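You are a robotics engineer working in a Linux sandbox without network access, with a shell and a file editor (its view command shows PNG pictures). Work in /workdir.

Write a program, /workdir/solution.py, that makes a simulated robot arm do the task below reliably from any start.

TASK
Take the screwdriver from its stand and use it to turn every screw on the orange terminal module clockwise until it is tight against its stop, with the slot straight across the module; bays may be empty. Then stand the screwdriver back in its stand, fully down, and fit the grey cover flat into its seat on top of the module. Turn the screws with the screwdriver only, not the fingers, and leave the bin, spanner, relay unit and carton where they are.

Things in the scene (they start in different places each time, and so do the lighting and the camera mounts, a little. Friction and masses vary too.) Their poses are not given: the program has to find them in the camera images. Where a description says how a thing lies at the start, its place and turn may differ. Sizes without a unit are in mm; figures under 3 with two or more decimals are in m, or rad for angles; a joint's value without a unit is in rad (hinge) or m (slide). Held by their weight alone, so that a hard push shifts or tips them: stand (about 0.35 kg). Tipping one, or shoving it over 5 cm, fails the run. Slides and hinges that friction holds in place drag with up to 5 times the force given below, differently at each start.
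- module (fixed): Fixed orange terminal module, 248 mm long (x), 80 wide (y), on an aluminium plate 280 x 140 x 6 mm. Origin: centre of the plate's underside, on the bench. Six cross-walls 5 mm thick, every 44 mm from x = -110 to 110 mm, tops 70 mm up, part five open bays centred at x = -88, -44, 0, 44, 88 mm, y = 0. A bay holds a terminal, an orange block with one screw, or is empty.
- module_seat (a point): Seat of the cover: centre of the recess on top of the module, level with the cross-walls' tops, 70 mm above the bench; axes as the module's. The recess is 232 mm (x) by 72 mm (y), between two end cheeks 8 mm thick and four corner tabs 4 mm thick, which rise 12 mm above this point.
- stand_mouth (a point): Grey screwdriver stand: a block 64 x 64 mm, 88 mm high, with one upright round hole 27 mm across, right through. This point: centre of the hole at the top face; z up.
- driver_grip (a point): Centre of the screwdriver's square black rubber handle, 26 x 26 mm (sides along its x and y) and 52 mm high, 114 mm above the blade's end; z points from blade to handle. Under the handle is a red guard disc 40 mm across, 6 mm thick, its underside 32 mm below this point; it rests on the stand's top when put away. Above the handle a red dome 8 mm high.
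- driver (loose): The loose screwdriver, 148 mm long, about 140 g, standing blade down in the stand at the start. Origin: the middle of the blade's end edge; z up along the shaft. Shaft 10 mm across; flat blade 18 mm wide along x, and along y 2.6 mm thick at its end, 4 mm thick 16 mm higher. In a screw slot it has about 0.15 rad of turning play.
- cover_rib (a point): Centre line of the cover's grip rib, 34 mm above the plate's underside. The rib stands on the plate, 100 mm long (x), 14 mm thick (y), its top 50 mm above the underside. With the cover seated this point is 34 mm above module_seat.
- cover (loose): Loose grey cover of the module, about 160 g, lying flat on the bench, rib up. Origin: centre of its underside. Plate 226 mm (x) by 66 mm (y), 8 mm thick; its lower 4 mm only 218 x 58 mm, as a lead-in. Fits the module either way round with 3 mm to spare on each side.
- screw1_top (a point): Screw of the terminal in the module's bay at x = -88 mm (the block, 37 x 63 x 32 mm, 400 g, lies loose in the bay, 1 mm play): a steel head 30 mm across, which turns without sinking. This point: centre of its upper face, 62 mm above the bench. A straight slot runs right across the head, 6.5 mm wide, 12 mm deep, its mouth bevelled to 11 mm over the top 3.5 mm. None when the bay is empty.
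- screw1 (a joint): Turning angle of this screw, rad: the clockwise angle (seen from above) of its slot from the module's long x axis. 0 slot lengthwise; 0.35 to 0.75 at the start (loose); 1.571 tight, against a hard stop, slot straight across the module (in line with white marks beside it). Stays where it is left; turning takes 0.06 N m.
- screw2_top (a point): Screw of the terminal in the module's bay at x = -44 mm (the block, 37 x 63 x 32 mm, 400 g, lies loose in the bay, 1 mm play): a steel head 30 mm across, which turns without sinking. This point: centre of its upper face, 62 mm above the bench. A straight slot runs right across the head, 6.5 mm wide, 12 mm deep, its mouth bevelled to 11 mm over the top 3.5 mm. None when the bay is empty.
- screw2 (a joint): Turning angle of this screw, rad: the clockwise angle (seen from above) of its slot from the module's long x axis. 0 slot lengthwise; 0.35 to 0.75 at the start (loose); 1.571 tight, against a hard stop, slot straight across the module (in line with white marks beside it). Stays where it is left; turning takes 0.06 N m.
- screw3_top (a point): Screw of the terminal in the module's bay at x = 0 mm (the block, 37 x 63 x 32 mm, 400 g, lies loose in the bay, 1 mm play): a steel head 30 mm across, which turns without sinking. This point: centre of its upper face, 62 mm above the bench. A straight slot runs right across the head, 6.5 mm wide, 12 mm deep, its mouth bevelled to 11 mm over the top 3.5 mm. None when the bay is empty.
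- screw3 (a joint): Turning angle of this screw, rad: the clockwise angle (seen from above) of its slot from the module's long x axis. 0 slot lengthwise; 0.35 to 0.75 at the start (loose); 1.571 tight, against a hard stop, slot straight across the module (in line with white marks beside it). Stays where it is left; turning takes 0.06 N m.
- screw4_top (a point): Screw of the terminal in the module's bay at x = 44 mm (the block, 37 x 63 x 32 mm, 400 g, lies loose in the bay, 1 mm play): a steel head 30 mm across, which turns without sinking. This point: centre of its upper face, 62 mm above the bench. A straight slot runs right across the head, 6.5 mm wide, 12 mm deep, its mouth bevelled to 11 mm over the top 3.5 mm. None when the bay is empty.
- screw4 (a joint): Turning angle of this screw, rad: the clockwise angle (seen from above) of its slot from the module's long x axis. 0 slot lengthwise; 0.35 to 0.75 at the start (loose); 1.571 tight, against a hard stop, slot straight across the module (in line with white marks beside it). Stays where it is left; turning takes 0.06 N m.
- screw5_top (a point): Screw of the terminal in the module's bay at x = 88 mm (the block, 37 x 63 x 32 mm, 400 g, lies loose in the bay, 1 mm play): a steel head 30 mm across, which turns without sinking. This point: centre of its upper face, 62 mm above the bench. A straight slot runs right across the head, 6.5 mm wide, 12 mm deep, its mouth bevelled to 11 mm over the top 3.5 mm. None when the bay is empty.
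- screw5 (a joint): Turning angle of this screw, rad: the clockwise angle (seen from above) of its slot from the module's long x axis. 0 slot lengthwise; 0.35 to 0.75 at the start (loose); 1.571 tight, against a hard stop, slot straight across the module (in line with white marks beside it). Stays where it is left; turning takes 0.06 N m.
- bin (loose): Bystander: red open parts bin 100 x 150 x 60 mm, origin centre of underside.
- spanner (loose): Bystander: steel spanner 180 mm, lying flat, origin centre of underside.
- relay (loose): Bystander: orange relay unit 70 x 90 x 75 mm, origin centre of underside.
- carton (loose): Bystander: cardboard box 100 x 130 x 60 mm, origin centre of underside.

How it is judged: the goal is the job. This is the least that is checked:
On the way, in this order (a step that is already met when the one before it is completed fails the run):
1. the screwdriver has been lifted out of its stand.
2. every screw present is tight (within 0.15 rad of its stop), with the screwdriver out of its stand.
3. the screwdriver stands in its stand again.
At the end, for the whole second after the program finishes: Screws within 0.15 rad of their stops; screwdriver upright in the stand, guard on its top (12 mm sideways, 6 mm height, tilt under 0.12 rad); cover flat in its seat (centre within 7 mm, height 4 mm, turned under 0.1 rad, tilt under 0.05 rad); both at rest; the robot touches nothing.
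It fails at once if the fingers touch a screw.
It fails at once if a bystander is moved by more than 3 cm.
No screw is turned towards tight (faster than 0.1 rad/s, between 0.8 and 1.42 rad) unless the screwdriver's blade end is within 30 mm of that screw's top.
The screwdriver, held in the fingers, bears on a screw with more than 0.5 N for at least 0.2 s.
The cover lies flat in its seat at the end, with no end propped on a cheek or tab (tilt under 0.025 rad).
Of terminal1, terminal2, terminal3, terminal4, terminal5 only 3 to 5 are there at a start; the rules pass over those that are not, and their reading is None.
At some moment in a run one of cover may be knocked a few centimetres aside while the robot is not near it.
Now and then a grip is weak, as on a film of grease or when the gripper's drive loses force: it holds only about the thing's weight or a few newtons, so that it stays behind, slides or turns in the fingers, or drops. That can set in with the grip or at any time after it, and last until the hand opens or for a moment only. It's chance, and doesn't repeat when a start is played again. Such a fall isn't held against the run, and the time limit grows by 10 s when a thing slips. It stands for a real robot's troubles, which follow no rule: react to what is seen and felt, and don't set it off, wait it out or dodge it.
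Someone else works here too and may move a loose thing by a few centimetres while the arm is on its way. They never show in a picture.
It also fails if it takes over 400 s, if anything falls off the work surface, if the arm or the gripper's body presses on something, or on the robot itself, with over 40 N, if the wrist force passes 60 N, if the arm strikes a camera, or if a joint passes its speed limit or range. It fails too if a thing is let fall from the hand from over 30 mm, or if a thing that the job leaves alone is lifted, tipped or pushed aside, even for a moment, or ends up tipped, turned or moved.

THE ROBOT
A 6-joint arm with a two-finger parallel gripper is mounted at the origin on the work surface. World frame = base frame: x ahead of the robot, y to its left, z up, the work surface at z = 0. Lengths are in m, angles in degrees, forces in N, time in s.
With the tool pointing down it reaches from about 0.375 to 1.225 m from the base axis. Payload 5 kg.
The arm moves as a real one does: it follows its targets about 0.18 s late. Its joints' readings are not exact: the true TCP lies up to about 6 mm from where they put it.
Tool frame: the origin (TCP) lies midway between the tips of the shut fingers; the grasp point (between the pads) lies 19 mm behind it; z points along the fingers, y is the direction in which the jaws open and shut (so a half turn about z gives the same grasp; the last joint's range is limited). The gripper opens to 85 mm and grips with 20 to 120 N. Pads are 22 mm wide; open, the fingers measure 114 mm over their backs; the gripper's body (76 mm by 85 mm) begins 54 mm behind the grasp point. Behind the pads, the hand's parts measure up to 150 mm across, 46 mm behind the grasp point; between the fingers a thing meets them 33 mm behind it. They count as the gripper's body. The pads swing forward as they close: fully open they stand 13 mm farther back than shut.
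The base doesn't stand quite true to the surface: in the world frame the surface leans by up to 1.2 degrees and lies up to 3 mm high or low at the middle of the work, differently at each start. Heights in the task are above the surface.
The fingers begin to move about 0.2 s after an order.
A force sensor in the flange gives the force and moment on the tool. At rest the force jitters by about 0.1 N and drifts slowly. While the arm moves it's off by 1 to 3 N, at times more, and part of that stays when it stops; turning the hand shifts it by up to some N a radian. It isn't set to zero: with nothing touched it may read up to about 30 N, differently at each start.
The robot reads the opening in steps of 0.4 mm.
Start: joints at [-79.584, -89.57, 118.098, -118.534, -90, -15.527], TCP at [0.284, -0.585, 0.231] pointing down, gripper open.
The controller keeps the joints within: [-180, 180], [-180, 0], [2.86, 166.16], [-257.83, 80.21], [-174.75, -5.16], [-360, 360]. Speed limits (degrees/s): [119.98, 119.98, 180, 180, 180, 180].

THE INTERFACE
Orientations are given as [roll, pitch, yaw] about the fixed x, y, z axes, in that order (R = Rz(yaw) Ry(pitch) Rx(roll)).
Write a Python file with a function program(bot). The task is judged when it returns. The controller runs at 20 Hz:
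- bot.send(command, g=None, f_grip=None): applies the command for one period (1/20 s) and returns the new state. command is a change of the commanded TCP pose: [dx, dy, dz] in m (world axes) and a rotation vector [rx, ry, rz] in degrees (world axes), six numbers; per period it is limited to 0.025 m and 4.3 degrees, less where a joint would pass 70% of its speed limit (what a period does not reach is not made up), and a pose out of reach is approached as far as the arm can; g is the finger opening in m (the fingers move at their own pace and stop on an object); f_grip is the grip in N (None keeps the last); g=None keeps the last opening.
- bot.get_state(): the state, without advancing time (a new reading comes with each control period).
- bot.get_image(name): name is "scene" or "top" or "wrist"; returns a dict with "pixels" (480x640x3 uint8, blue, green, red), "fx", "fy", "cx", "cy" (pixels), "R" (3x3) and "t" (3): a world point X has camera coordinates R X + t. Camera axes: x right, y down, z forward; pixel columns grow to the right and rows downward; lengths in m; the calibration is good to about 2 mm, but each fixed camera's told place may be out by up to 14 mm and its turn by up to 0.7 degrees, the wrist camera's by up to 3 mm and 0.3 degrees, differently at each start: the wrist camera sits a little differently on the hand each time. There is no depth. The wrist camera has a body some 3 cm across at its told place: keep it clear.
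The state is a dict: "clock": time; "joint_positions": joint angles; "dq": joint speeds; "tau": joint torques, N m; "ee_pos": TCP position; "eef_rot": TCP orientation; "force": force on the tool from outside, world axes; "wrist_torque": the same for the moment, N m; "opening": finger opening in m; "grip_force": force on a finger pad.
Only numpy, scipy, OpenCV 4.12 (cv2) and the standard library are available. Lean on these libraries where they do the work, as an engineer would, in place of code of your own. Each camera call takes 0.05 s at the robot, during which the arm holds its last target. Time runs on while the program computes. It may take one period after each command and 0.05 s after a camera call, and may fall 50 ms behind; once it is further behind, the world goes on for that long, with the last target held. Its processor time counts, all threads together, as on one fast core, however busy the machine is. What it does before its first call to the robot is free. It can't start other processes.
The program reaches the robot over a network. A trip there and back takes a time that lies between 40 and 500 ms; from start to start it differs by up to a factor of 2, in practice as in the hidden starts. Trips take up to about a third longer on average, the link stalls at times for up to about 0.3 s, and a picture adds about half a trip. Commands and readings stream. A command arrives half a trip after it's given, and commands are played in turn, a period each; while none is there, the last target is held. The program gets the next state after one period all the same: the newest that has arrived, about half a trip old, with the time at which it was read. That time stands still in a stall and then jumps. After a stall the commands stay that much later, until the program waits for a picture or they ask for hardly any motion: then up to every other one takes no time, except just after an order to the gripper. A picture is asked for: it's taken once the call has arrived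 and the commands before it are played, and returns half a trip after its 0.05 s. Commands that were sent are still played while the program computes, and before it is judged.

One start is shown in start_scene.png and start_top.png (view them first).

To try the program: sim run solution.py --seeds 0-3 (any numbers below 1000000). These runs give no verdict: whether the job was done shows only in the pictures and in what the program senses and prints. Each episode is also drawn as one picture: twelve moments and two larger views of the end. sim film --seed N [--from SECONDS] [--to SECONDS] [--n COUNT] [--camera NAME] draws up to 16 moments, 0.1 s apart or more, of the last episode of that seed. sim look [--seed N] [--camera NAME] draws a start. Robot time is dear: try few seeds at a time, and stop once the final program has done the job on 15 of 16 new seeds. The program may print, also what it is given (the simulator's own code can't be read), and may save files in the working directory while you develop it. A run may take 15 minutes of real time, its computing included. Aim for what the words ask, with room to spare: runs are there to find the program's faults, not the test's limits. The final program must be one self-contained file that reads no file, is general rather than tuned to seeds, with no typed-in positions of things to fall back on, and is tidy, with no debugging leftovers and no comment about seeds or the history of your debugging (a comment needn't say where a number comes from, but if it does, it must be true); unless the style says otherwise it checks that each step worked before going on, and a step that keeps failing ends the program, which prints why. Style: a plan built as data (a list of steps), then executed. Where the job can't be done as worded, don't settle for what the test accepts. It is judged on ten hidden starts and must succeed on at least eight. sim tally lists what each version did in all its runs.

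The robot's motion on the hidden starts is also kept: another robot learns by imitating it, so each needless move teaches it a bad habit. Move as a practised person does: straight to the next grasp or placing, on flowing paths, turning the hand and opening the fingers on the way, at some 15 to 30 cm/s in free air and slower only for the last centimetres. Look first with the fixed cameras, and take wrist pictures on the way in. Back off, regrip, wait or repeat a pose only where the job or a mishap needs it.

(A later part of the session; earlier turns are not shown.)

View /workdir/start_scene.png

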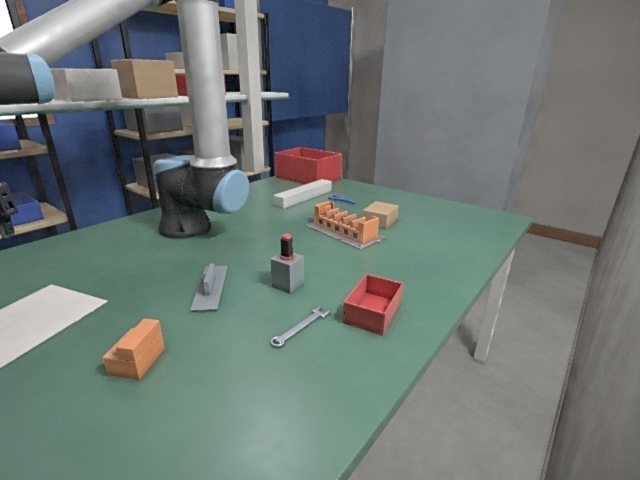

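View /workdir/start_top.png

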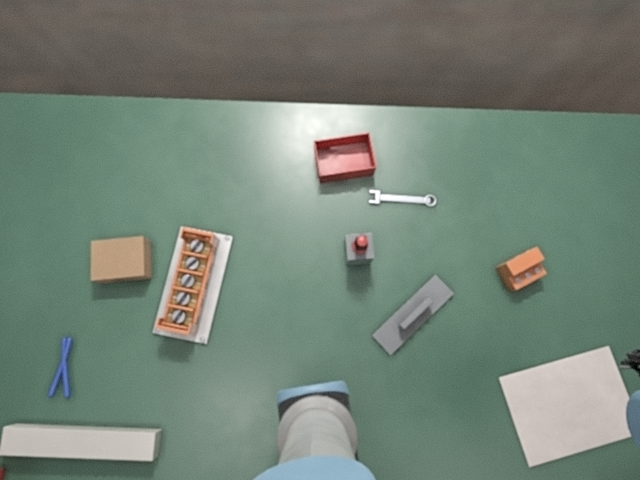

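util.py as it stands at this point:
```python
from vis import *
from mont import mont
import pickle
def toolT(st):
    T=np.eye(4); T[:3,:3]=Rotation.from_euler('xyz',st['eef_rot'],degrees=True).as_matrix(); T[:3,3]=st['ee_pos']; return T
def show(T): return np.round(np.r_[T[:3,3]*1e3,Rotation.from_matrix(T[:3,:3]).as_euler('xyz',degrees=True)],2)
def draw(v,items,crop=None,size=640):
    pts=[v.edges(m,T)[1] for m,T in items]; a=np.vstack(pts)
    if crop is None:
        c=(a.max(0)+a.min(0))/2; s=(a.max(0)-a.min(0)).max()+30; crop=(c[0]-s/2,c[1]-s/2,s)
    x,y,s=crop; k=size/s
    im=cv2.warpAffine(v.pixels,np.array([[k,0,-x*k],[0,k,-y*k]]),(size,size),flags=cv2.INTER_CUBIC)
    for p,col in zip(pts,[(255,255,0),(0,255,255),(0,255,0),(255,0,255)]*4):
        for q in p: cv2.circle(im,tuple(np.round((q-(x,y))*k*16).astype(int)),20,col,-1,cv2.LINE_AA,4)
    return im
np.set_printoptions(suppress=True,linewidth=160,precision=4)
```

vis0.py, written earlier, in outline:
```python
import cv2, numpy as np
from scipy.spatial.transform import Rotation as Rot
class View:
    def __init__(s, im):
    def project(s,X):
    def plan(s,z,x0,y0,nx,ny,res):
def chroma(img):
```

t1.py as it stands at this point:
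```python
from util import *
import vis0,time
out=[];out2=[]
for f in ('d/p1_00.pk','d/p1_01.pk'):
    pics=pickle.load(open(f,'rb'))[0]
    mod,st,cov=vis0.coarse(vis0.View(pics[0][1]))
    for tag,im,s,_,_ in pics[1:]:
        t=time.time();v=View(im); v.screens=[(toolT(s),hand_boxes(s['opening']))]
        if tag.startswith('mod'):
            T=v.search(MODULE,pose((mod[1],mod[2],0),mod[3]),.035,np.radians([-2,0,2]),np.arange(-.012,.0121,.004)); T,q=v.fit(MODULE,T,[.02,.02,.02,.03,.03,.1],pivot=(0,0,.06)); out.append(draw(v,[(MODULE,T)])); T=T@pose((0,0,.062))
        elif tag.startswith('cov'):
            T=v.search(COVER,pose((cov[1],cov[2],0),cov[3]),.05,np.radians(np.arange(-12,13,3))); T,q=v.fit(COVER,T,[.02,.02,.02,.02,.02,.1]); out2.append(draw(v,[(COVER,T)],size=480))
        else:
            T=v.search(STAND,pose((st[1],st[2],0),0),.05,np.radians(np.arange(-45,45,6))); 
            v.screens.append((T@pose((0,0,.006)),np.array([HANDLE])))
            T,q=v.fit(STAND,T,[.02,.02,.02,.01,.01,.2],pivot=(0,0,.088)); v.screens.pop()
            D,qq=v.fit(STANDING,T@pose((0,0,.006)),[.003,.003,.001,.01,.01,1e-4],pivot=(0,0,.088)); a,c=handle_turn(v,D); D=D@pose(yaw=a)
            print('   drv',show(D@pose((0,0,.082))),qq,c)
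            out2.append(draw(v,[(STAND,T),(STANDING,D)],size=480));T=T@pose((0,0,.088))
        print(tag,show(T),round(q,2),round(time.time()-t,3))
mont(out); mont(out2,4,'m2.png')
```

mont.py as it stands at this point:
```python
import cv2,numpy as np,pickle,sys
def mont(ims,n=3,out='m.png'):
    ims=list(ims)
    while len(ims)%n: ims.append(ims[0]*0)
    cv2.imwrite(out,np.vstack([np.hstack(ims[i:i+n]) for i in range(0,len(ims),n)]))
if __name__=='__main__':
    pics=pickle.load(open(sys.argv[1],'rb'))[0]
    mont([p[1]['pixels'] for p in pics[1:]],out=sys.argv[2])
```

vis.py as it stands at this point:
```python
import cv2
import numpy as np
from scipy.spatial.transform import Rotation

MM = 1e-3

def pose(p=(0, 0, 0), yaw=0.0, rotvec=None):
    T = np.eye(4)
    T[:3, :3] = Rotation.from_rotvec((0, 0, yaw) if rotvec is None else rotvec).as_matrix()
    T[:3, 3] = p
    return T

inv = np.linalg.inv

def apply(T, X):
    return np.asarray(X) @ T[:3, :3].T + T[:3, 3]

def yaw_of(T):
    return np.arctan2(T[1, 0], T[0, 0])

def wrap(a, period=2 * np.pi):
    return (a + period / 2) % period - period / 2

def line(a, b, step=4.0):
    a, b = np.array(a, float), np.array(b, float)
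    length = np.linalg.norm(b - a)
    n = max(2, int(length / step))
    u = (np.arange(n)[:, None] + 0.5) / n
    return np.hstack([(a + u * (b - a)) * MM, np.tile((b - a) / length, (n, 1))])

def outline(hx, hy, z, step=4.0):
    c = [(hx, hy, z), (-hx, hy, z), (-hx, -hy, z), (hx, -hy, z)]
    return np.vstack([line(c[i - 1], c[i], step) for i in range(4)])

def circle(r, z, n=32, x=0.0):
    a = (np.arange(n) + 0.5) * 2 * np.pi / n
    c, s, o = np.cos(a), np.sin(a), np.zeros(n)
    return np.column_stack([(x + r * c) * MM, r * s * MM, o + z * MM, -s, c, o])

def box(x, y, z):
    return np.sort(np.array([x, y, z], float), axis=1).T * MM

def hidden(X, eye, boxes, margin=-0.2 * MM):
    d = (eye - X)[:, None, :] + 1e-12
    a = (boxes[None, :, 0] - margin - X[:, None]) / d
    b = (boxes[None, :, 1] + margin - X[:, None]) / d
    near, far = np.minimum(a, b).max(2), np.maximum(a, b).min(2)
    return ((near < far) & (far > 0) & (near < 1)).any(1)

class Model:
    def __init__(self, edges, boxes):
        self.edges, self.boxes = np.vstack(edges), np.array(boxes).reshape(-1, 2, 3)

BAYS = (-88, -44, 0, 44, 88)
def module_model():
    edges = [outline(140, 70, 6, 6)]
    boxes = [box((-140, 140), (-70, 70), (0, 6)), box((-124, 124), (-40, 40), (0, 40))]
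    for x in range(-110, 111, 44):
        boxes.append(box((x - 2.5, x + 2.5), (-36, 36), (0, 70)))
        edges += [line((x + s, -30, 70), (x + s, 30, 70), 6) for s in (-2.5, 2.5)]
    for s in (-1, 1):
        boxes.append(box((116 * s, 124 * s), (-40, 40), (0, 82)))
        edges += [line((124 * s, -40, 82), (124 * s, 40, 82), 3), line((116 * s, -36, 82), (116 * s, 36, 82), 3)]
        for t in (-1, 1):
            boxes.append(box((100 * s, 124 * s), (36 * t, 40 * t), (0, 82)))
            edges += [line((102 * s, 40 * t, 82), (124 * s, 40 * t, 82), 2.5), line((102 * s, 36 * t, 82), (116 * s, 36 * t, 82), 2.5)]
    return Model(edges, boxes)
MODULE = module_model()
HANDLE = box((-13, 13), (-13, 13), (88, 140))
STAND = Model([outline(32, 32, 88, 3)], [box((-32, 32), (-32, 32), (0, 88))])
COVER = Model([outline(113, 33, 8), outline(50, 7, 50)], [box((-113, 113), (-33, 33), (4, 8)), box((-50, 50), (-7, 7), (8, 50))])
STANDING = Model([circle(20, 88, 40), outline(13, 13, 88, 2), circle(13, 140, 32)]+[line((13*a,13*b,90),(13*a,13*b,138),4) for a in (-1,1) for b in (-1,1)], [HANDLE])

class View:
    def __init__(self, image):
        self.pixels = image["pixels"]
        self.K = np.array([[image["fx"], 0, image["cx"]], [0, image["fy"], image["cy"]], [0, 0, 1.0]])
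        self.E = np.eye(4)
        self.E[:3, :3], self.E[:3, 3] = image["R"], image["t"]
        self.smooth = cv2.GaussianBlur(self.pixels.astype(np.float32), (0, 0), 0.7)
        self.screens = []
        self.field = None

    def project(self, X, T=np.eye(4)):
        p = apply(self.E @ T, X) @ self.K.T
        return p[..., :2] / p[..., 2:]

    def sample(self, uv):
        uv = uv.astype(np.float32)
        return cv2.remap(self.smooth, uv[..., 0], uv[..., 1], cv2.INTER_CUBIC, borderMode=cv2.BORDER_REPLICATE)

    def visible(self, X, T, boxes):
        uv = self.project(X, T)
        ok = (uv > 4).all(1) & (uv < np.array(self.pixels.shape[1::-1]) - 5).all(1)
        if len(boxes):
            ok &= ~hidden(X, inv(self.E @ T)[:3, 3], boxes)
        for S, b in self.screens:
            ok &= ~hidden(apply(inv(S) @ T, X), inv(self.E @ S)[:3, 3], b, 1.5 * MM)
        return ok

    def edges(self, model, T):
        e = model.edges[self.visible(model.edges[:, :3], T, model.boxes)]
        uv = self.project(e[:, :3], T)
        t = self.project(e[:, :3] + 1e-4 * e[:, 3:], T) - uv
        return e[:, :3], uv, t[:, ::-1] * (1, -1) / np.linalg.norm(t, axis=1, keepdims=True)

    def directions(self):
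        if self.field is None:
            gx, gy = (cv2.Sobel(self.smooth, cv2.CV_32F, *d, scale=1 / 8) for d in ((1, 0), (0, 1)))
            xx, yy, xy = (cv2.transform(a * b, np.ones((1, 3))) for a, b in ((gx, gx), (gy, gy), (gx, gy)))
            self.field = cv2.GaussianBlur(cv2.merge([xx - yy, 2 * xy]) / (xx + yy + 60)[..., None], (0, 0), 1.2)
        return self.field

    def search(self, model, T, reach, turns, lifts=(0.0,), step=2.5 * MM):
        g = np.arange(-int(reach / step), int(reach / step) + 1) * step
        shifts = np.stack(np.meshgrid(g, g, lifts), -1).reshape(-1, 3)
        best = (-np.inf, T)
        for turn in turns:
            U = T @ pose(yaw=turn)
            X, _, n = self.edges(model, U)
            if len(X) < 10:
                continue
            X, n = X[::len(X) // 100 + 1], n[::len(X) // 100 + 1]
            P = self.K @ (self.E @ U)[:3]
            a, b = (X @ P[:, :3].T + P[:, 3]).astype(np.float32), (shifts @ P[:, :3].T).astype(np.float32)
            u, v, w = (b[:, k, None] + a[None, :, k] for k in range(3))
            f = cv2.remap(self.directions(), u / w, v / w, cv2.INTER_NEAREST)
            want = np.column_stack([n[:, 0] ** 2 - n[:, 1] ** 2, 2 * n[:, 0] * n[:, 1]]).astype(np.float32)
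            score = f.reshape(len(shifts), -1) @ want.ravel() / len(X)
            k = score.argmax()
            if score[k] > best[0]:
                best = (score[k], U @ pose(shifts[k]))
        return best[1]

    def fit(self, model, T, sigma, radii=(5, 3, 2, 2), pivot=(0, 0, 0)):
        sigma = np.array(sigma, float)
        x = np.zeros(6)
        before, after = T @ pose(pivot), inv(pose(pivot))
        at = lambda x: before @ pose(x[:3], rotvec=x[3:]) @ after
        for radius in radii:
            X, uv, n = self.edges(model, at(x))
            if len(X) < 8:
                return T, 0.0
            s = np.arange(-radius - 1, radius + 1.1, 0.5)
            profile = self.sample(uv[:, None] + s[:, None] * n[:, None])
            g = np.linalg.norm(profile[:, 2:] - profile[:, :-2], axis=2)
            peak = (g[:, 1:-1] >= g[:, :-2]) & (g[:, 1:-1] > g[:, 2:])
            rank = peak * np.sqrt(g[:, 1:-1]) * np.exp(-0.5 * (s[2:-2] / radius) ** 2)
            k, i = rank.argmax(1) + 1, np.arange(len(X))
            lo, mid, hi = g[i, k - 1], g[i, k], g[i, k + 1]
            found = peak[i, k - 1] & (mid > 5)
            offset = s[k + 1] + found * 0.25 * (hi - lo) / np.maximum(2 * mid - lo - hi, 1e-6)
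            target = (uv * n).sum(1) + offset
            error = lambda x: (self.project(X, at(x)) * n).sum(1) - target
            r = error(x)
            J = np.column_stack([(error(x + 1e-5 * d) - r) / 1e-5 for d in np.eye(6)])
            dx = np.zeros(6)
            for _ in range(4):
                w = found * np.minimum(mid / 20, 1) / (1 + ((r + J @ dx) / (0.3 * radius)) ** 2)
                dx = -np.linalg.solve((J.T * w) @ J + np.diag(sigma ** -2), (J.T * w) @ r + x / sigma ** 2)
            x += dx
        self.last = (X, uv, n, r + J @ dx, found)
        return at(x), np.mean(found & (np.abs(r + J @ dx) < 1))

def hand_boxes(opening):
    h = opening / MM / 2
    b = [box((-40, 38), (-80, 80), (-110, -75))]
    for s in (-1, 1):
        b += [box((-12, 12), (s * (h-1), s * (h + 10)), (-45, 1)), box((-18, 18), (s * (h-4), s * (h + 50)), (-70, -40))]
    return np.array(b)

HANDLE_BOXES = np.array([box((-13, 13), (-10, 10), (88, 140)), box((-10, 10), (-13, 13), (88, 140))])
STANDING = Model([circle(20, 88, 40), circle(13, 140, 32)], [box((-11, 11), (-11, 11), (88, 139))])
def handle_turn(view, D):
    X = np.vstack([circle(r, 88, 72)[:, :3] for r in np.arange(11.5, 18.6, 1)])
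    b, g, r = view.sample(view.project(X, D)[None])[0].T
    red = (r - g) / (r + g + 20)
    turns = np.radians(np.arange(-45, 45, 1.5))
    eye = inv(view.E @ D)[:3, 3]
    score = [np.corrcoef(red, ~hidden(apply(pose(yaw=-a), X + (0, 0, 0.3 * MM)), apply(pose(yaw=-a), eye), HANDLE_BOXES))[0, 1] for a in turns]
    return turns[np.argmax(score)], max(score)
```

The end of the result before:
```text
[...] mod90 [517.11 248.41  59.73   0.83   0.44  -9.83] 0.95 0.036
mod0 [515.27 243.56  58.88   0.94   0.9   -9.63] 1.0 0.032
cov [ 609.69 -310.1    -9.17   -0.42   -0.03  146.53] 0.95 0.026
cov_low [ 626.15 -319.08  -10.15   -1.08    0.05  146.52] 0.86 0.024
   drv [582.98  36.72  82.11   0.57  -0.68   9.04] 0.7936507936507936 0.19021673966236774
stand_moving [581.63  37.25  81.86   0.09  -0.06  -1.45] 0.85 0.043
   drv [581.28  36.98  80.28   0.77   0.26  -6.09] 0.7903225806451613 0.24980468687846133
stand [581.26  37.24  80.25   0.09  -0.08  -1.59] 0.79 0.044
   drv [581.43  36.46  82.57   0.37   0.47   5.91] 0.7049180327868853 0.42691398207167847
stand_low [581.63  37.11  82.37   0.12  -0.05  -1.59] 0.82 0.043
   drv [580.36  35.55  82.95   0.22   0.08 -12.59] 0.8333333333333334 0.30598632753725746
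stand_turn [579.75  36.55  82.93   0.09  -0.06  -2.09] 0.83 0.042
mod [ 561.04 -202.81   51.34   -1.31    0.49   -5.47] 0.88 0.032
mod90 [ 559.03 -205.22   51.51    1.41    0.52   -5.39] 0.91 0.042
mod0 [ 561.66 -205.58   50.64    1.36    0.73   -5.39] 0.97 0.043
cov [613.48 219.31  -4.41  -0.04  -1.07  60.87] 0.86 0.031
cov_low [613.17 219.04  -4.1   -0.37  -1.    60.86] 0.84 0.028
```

```bash
cd /workdir; cat > t2.py <<'E'
from util import *
import vis0,time
out=[]
c=3
H=Model([line((13*s,-13+c,88),(13*s,13-c,88),1.5) for s in (-1,1)]+[line((-13+c,13*s,88),(13-c,13*s,88),1.5) for s in (-1,1)]+[line((a*p,b*q,88),(a*p,b*q,140),4) for a in (-1,1) for b in (-1,1) for p,q in ((13,13-c),(13-c,13))]+[circle(20,88,40),circle(20,82,40),circle(13,140)],HANDLE_BOXES)
for f,yw in (('d/p1_00.pk',22),('d/p1_01.pk',-8)):
    pics=pickle.load(open(f,'rb'))[0]
    mod,st,cov=vis0.coarse(vis0.View(pics[0][1]))
    for tag,im,s,_,_ in pics[2:5]:
        v=View(im)
        T=v.search(STAND,pose((st[1],st[2],0),0),.05,np.radians(np.arange(-45,45,6))); 
        v.screens.append((T@pose((0,0,.006)),np.array([HANDLE])))
        T,q=v.fit(STAND,T,[.02,.02,.02,.01,.01,.2],pivot=(0,0,.088)); v.screens.pop()
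        D=T@pose((0,0,.006),np.radians(yw)-yaw_of(T))
        v.pixels=(255*(v.pixels/255.)**.6).astype(np.uint8)
        out.append(draw(v,[(H,D)]))
mont(out)
E
python3 t2.py
```

View /workdir/m.png

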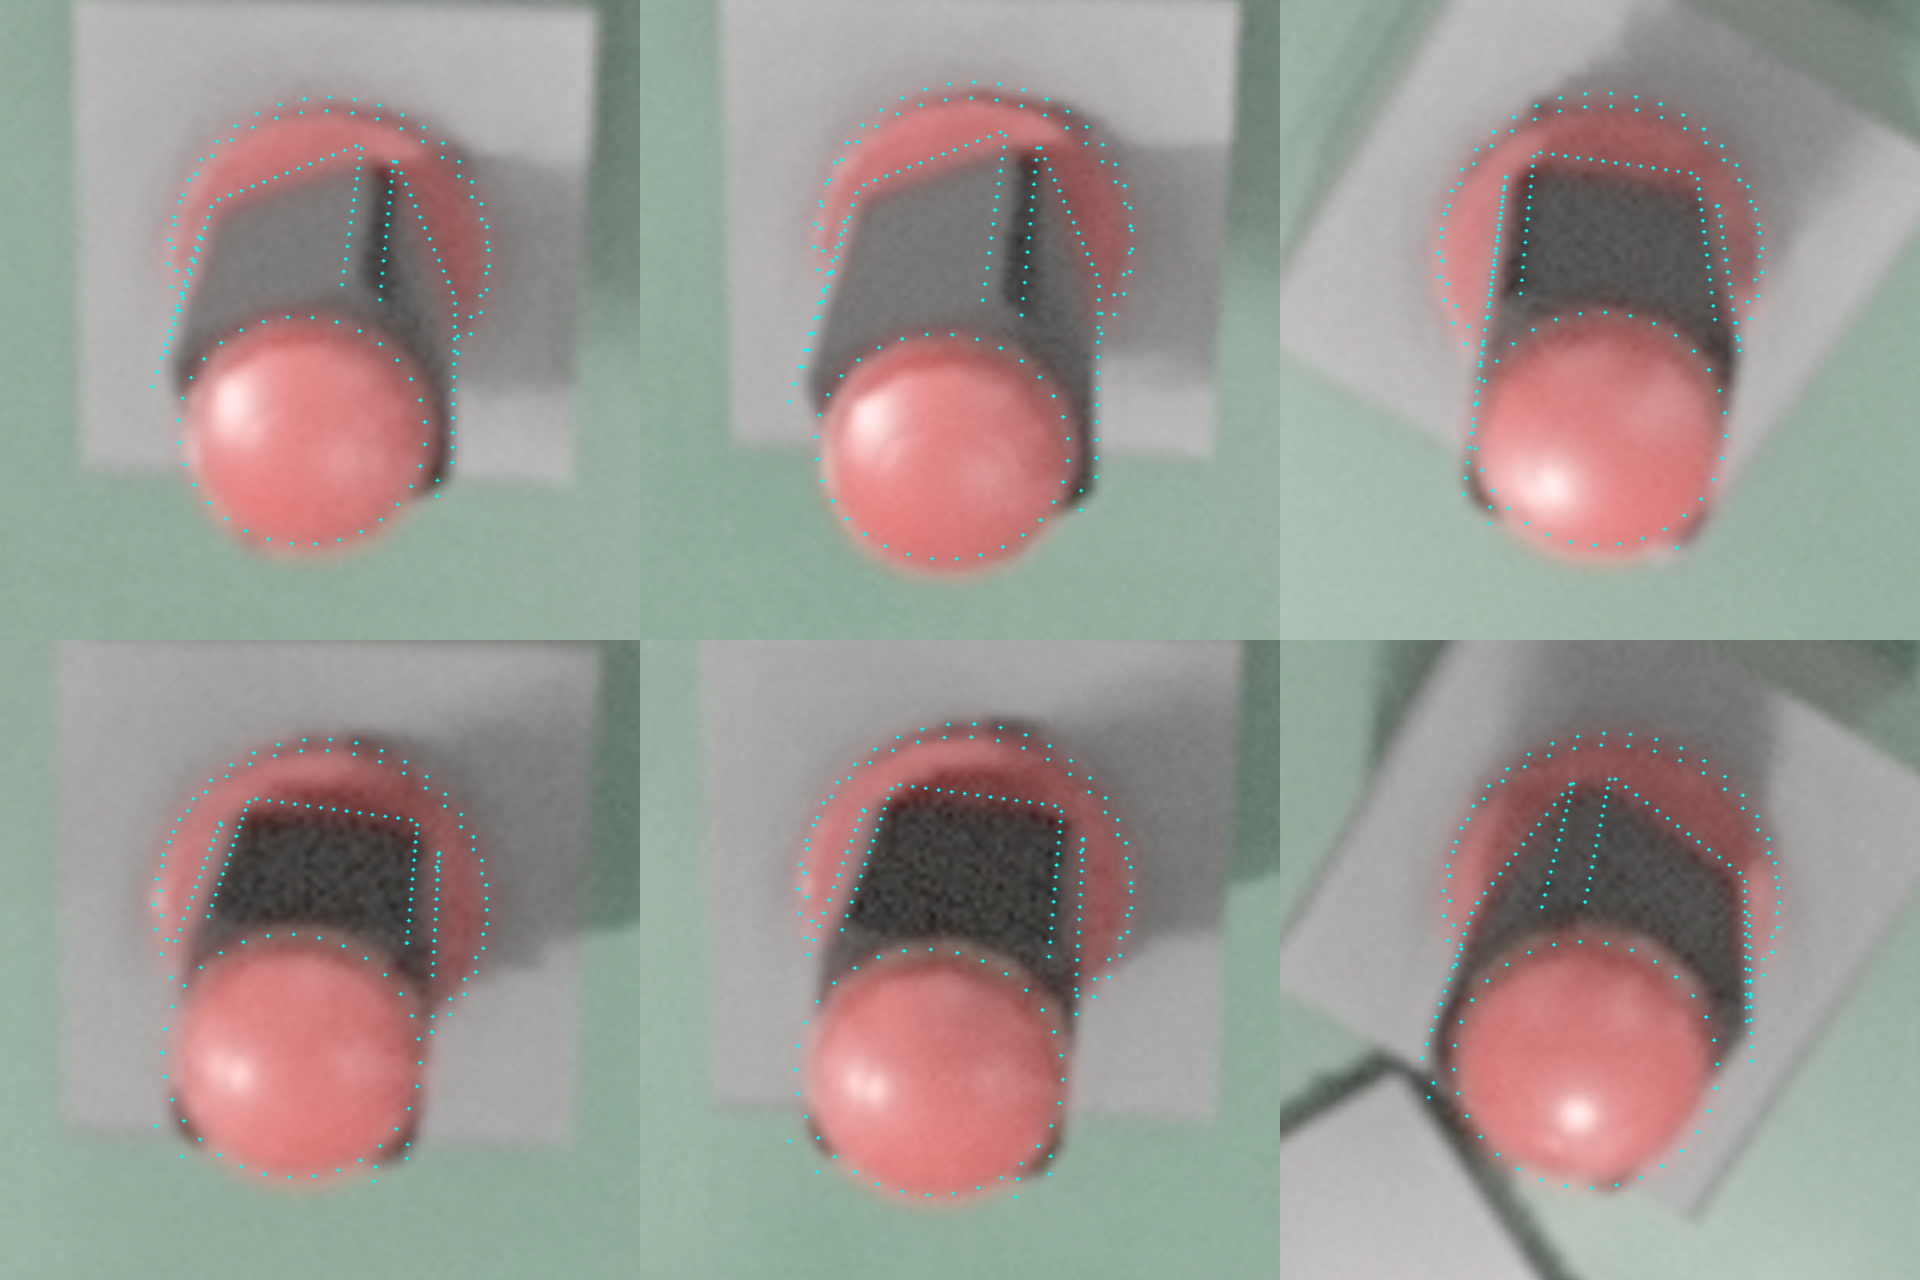

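```bash
cd /workdir; python3 - <<'E'
s=open('vis.py').read()
s=s[:s.index('def handle_turn')]+'''def handle_turn(view, D):
    """The handle's turn about its axis, from the edges where its near faces meet the guard."""
    out, along = np.meshgrid(np.arange(9.5, 15.6, 0.5), np.arange(-8, 8.1, 1.0), indexing="ij")
    strip = np.stack([out, along, np.full_like(out, 88)], -1) * MM
    eye = inv(view.E @ D)[:3, 3]
    turns = np.radians(np.arange(0, 360, 2))
    score = np.zeros(len(turns))
    for i, a in enumerate(turns):
        facing = np.cos(a - np.arctan2(eye[1], eye[0]))
        if facing > 0.4:
            red = np.log(view.sample(view.project(strip, D @ pose(yaw=a)))[..., 2].clip(0) + 20)
            score[i] = facing * (red[2:] - red[:-2]).mean(1).max()
    score = score.reshape(4, -1).max(0)
    return wrap(turns[score.argmax()], np.pi / 2), score.max()
'''
s=s.replace("circle(13, 140, 32)], [box((-11","circle(13, 141, 32)], [box((-11")
s=s.replace("radii=(5, 3, 2, 2)","radii=(7, 5, 3, 2, 2)")
open('vis.py','w').write(s)
E
python3 t1.py
cat > p2_body.py <<'E'
import pickle,os
def toolT(st):
    T=np.eye(4); T[:3,:3]=Rot.from_euler('xyz',st['eef_rot'],degrees=True).as_matrix(); T[:3,3]=st['ee_pos']; return T
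def program(bot):
    pics=[]; a=Arm(bot)
    def snap(tag,n='wrist'):
        im=bot.get_image(n); s=bot.get_state(); pics.append((tag,im,s,a.p.copy(),a.R.as_matrix())); v=View(im)
        if n=='wrist': v.screens=[(toolT(s),hand_boxes(s['opening']))]
        return v
    snap('top','top'); mod,st,cov=coarse(View0(pics[0][1]))
    a.g=.05
    a.move([st[1],st[2]+.01,.21],0); v=snap('stand')
    T=v.search(STAND,pose((st[1],st[2],0),0),.05,np.radians(np.arange(-45,45,6)),(-.008,0,.008))
    v.screens.append((T@pose((0,0,.006)),np.array([HANDLE])))
    T,q=v.fit(STAND,T,[.02,.02,.02,.01,.01,.2],pivot=(0,0,.088)); v.screens.pop()
    D,qq=v.fit(STANDING,T@pose((0,0,.006)),[.003,.003,.001,.01,.01,1e-4],pivot=(0,0,.088)); t,c=handle_turn(v,D); D=D@pose(yaw=t)
    g=apply(D,(0,0,.114-.017)); yw=np.degrees(yaw_of(D)); print(g,yw,q,qq,c)
    a.move(g+(0,0,.06),yw); a.move(g,yw,v=.1); snap('pre'); a.g=0; a.f=40; a.wait(25); snap('grip')
    a.move(g+(0,0,.11),yw,v=.15); a.wait(4); snap('lift')
    my=np.degrees(mod[3])
    a.move([mod[1],mod[2],.21],my-30); a.wait(4); v=snap('mod')
    M=v.search(MODULE,pose((mod[1],mod[2],0),mod[3]),.035,np.radians([-2,0,2]),np.arange(-.012,.0121,.004)); M,q=v.fit(MODULE,M,[.02,.02,.02,.03,.03,.1],pivot=(0,0,.06)); print(q)
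    for x,y in ((-.088,-30),(.088,-30),(0,-90),(0,60)):
        a.move(apply(M,(x,0,.062+.095+.02)),my+y); a.wait(4); snap('mod')
    p=apply(M,(.022,0,.070+.097))
    a.move(p+(0,0,.012),my); a.move(p+(0,0,.005),my); a.wait(10); f0=a.log[-1][2]['force'][2]
    for i in range(90):
        s=a.step(a.p-(0,0,.00015),a.R)
        if s['force'][2]-f0>15: break
    a.wait(15); snap('press')
    a.move(a.p+(0,0,.045),my,v=.1); snap('after')
    a.move(g+(0,0,.11),yw); snap('ret'); a.move(g+(0,0,.002),yw,v=.08); a.g=.05; a.wait(20); a.move(g+(0,0,.1),yw); snap('end')
    pickle.dump((pics,a.log),open('d/p2_%02d.pk'%len([f for f in os.listdir('d') if f.startswith('p2')]),'wb'))
E
(sed '/^if __name__/,$d; s/class View/class View0/' vis0.py; cat vis.py; sed '/^def program/,$d' p1_body.py; cat p2_body.py) > probe2.py; sim run probe2.py --seeds 2;  sim run probe2.py --seeds 7;python3 mont.py d/p2_00.pk m.png; python3 mont.py d/p2_01.pk m2.png
```

View /workdir/m.png

```text
   drv [625.72 -92.84  82.36   0.37  -0.6   -0.01] 0.873015873015873 0.15912025754045606
stand_moving [624.95 -92.37  82.08   0.11  -0.19  -2.  ] 0.93 0.038
   drv [626.02 -93.22  82.65   0.17  -0.7    0.03] 0.7741935483870968 0.16388010556075217
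stand [624.89 -92.51  82.23   0.09  -0.15  -1.96] 0.94 0.034
   drv [625.5  -92.84  82.48   0.43  -0.55   9.97] 0.6774193548387096 0.17964135397619072
stand_low [624.75 -92.45  81.94   0.18  -0.13  -2.02] 0.92 0.032
   drv [624.96 -89.13  77.72   0.03  -0.32  26.17] 0.7333333333333333 0.1908535764158479
stand_turn [624.12 -88.55  77.49   0.14  -0.07  -1.83] 0.89 0.031
mod [515.09 245.71  58.94   0.84   1.06  -9.76] 0.98 0.041
mod90 [517.13 248.41  59.71   0.84   0.44  -9.82] 0.95 0.039
mod0 [515.28 243.58  58.89   0.93   0.89  -9.64] 0.99 0.039
cov [ 609.69 -310.09   -9.17   -0.41   -0.03  146.53] 0.95 0.026
cov_low [ 626.11 -319.13  -10.07    0.16    0.07  146.47] 0.82 0.027
   drv [583.    36.61  81.94   0.74  -0.32  -7.45] 0.7619047619047619 0.24163501061341366
stand_moving [581.62  37.26  81.83   0.09  -0.06  -1.45] 0.85 0.031
   drv [581.98  36.88  80.39   0.73   0.01  -3.59] 0.8225806451612904 0.23986205685851938
stand [581.27  37.23  80.31   0.09  -0.08  -1.59] 0.79 0.033
   drv [581.6   36.7   82.24   0.53   0.58  -5.57] 0.6065573770491803 0.24500246406023923
stand_low [581.61  37.11  82.26   0.12  -0.06  -1.57] 0.81 0.032
   drv [580.2   36.02  80.68   0.26   0.07  -5.41] 0.8666666666666667 0.18475697949230152
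stand_turn [579.43  37.04  80.57   0.08  -0.    -1.41] 0.73 0.03
mod [ 560.97 -203.84   50.95   -0.4     0.44   -5.47] 0.88 0.037
mod90 [ 559.02 -205.22   51.51    1.41    0.53   -5.39] 0.91 0.039
mod0 [ 561.65 -205.59   50.63    1.37    0.73   -5.39] 0.97 0.039
cov [613.48 219.31  -4.41  -0.03  -1.07  60.87] 0.86 0.026
cov_low [613.17 219.04  -4.09  -0.33  -1.    60.86] 0.84 0.028
seed 2: ran (35.95 s, 0.07 s of it while the program computed)
  peaks (forces smoothed over 0.04 s; joint_speed as a share of its limit): {'wrist_N': 23.6, 'joint_speed': 0.4}
  printed:
    [ 0.62591309 -0.09314734  0.09767826] 15.897381005344283 0.96875 0.7258064516129032 0.1790173703043557
    0.9045936395759717
seed 2 drawn, picture: /workdir/pics/film_29_2.png
1 run
seed 7: ran (33.95 s, 0.07 s of it while the program computed)
  peaks (forces smoothed over 0.04 s; joint_speed as a share of its limit): {'wrist_N': 25.15, 'joint_speed': 0.41}; upsets: ['cover knocked at 12.8 s']
  printed:
    [ 0.61863202 -0.09291943  0.09969697] 16.33035392228386 0.9154929577464789 0.7936507936507936 0.1692119371486798
    0.7491749174917491
seed 7 drawn, picture: /workdir/pics/film_30_7.png
1 run
```

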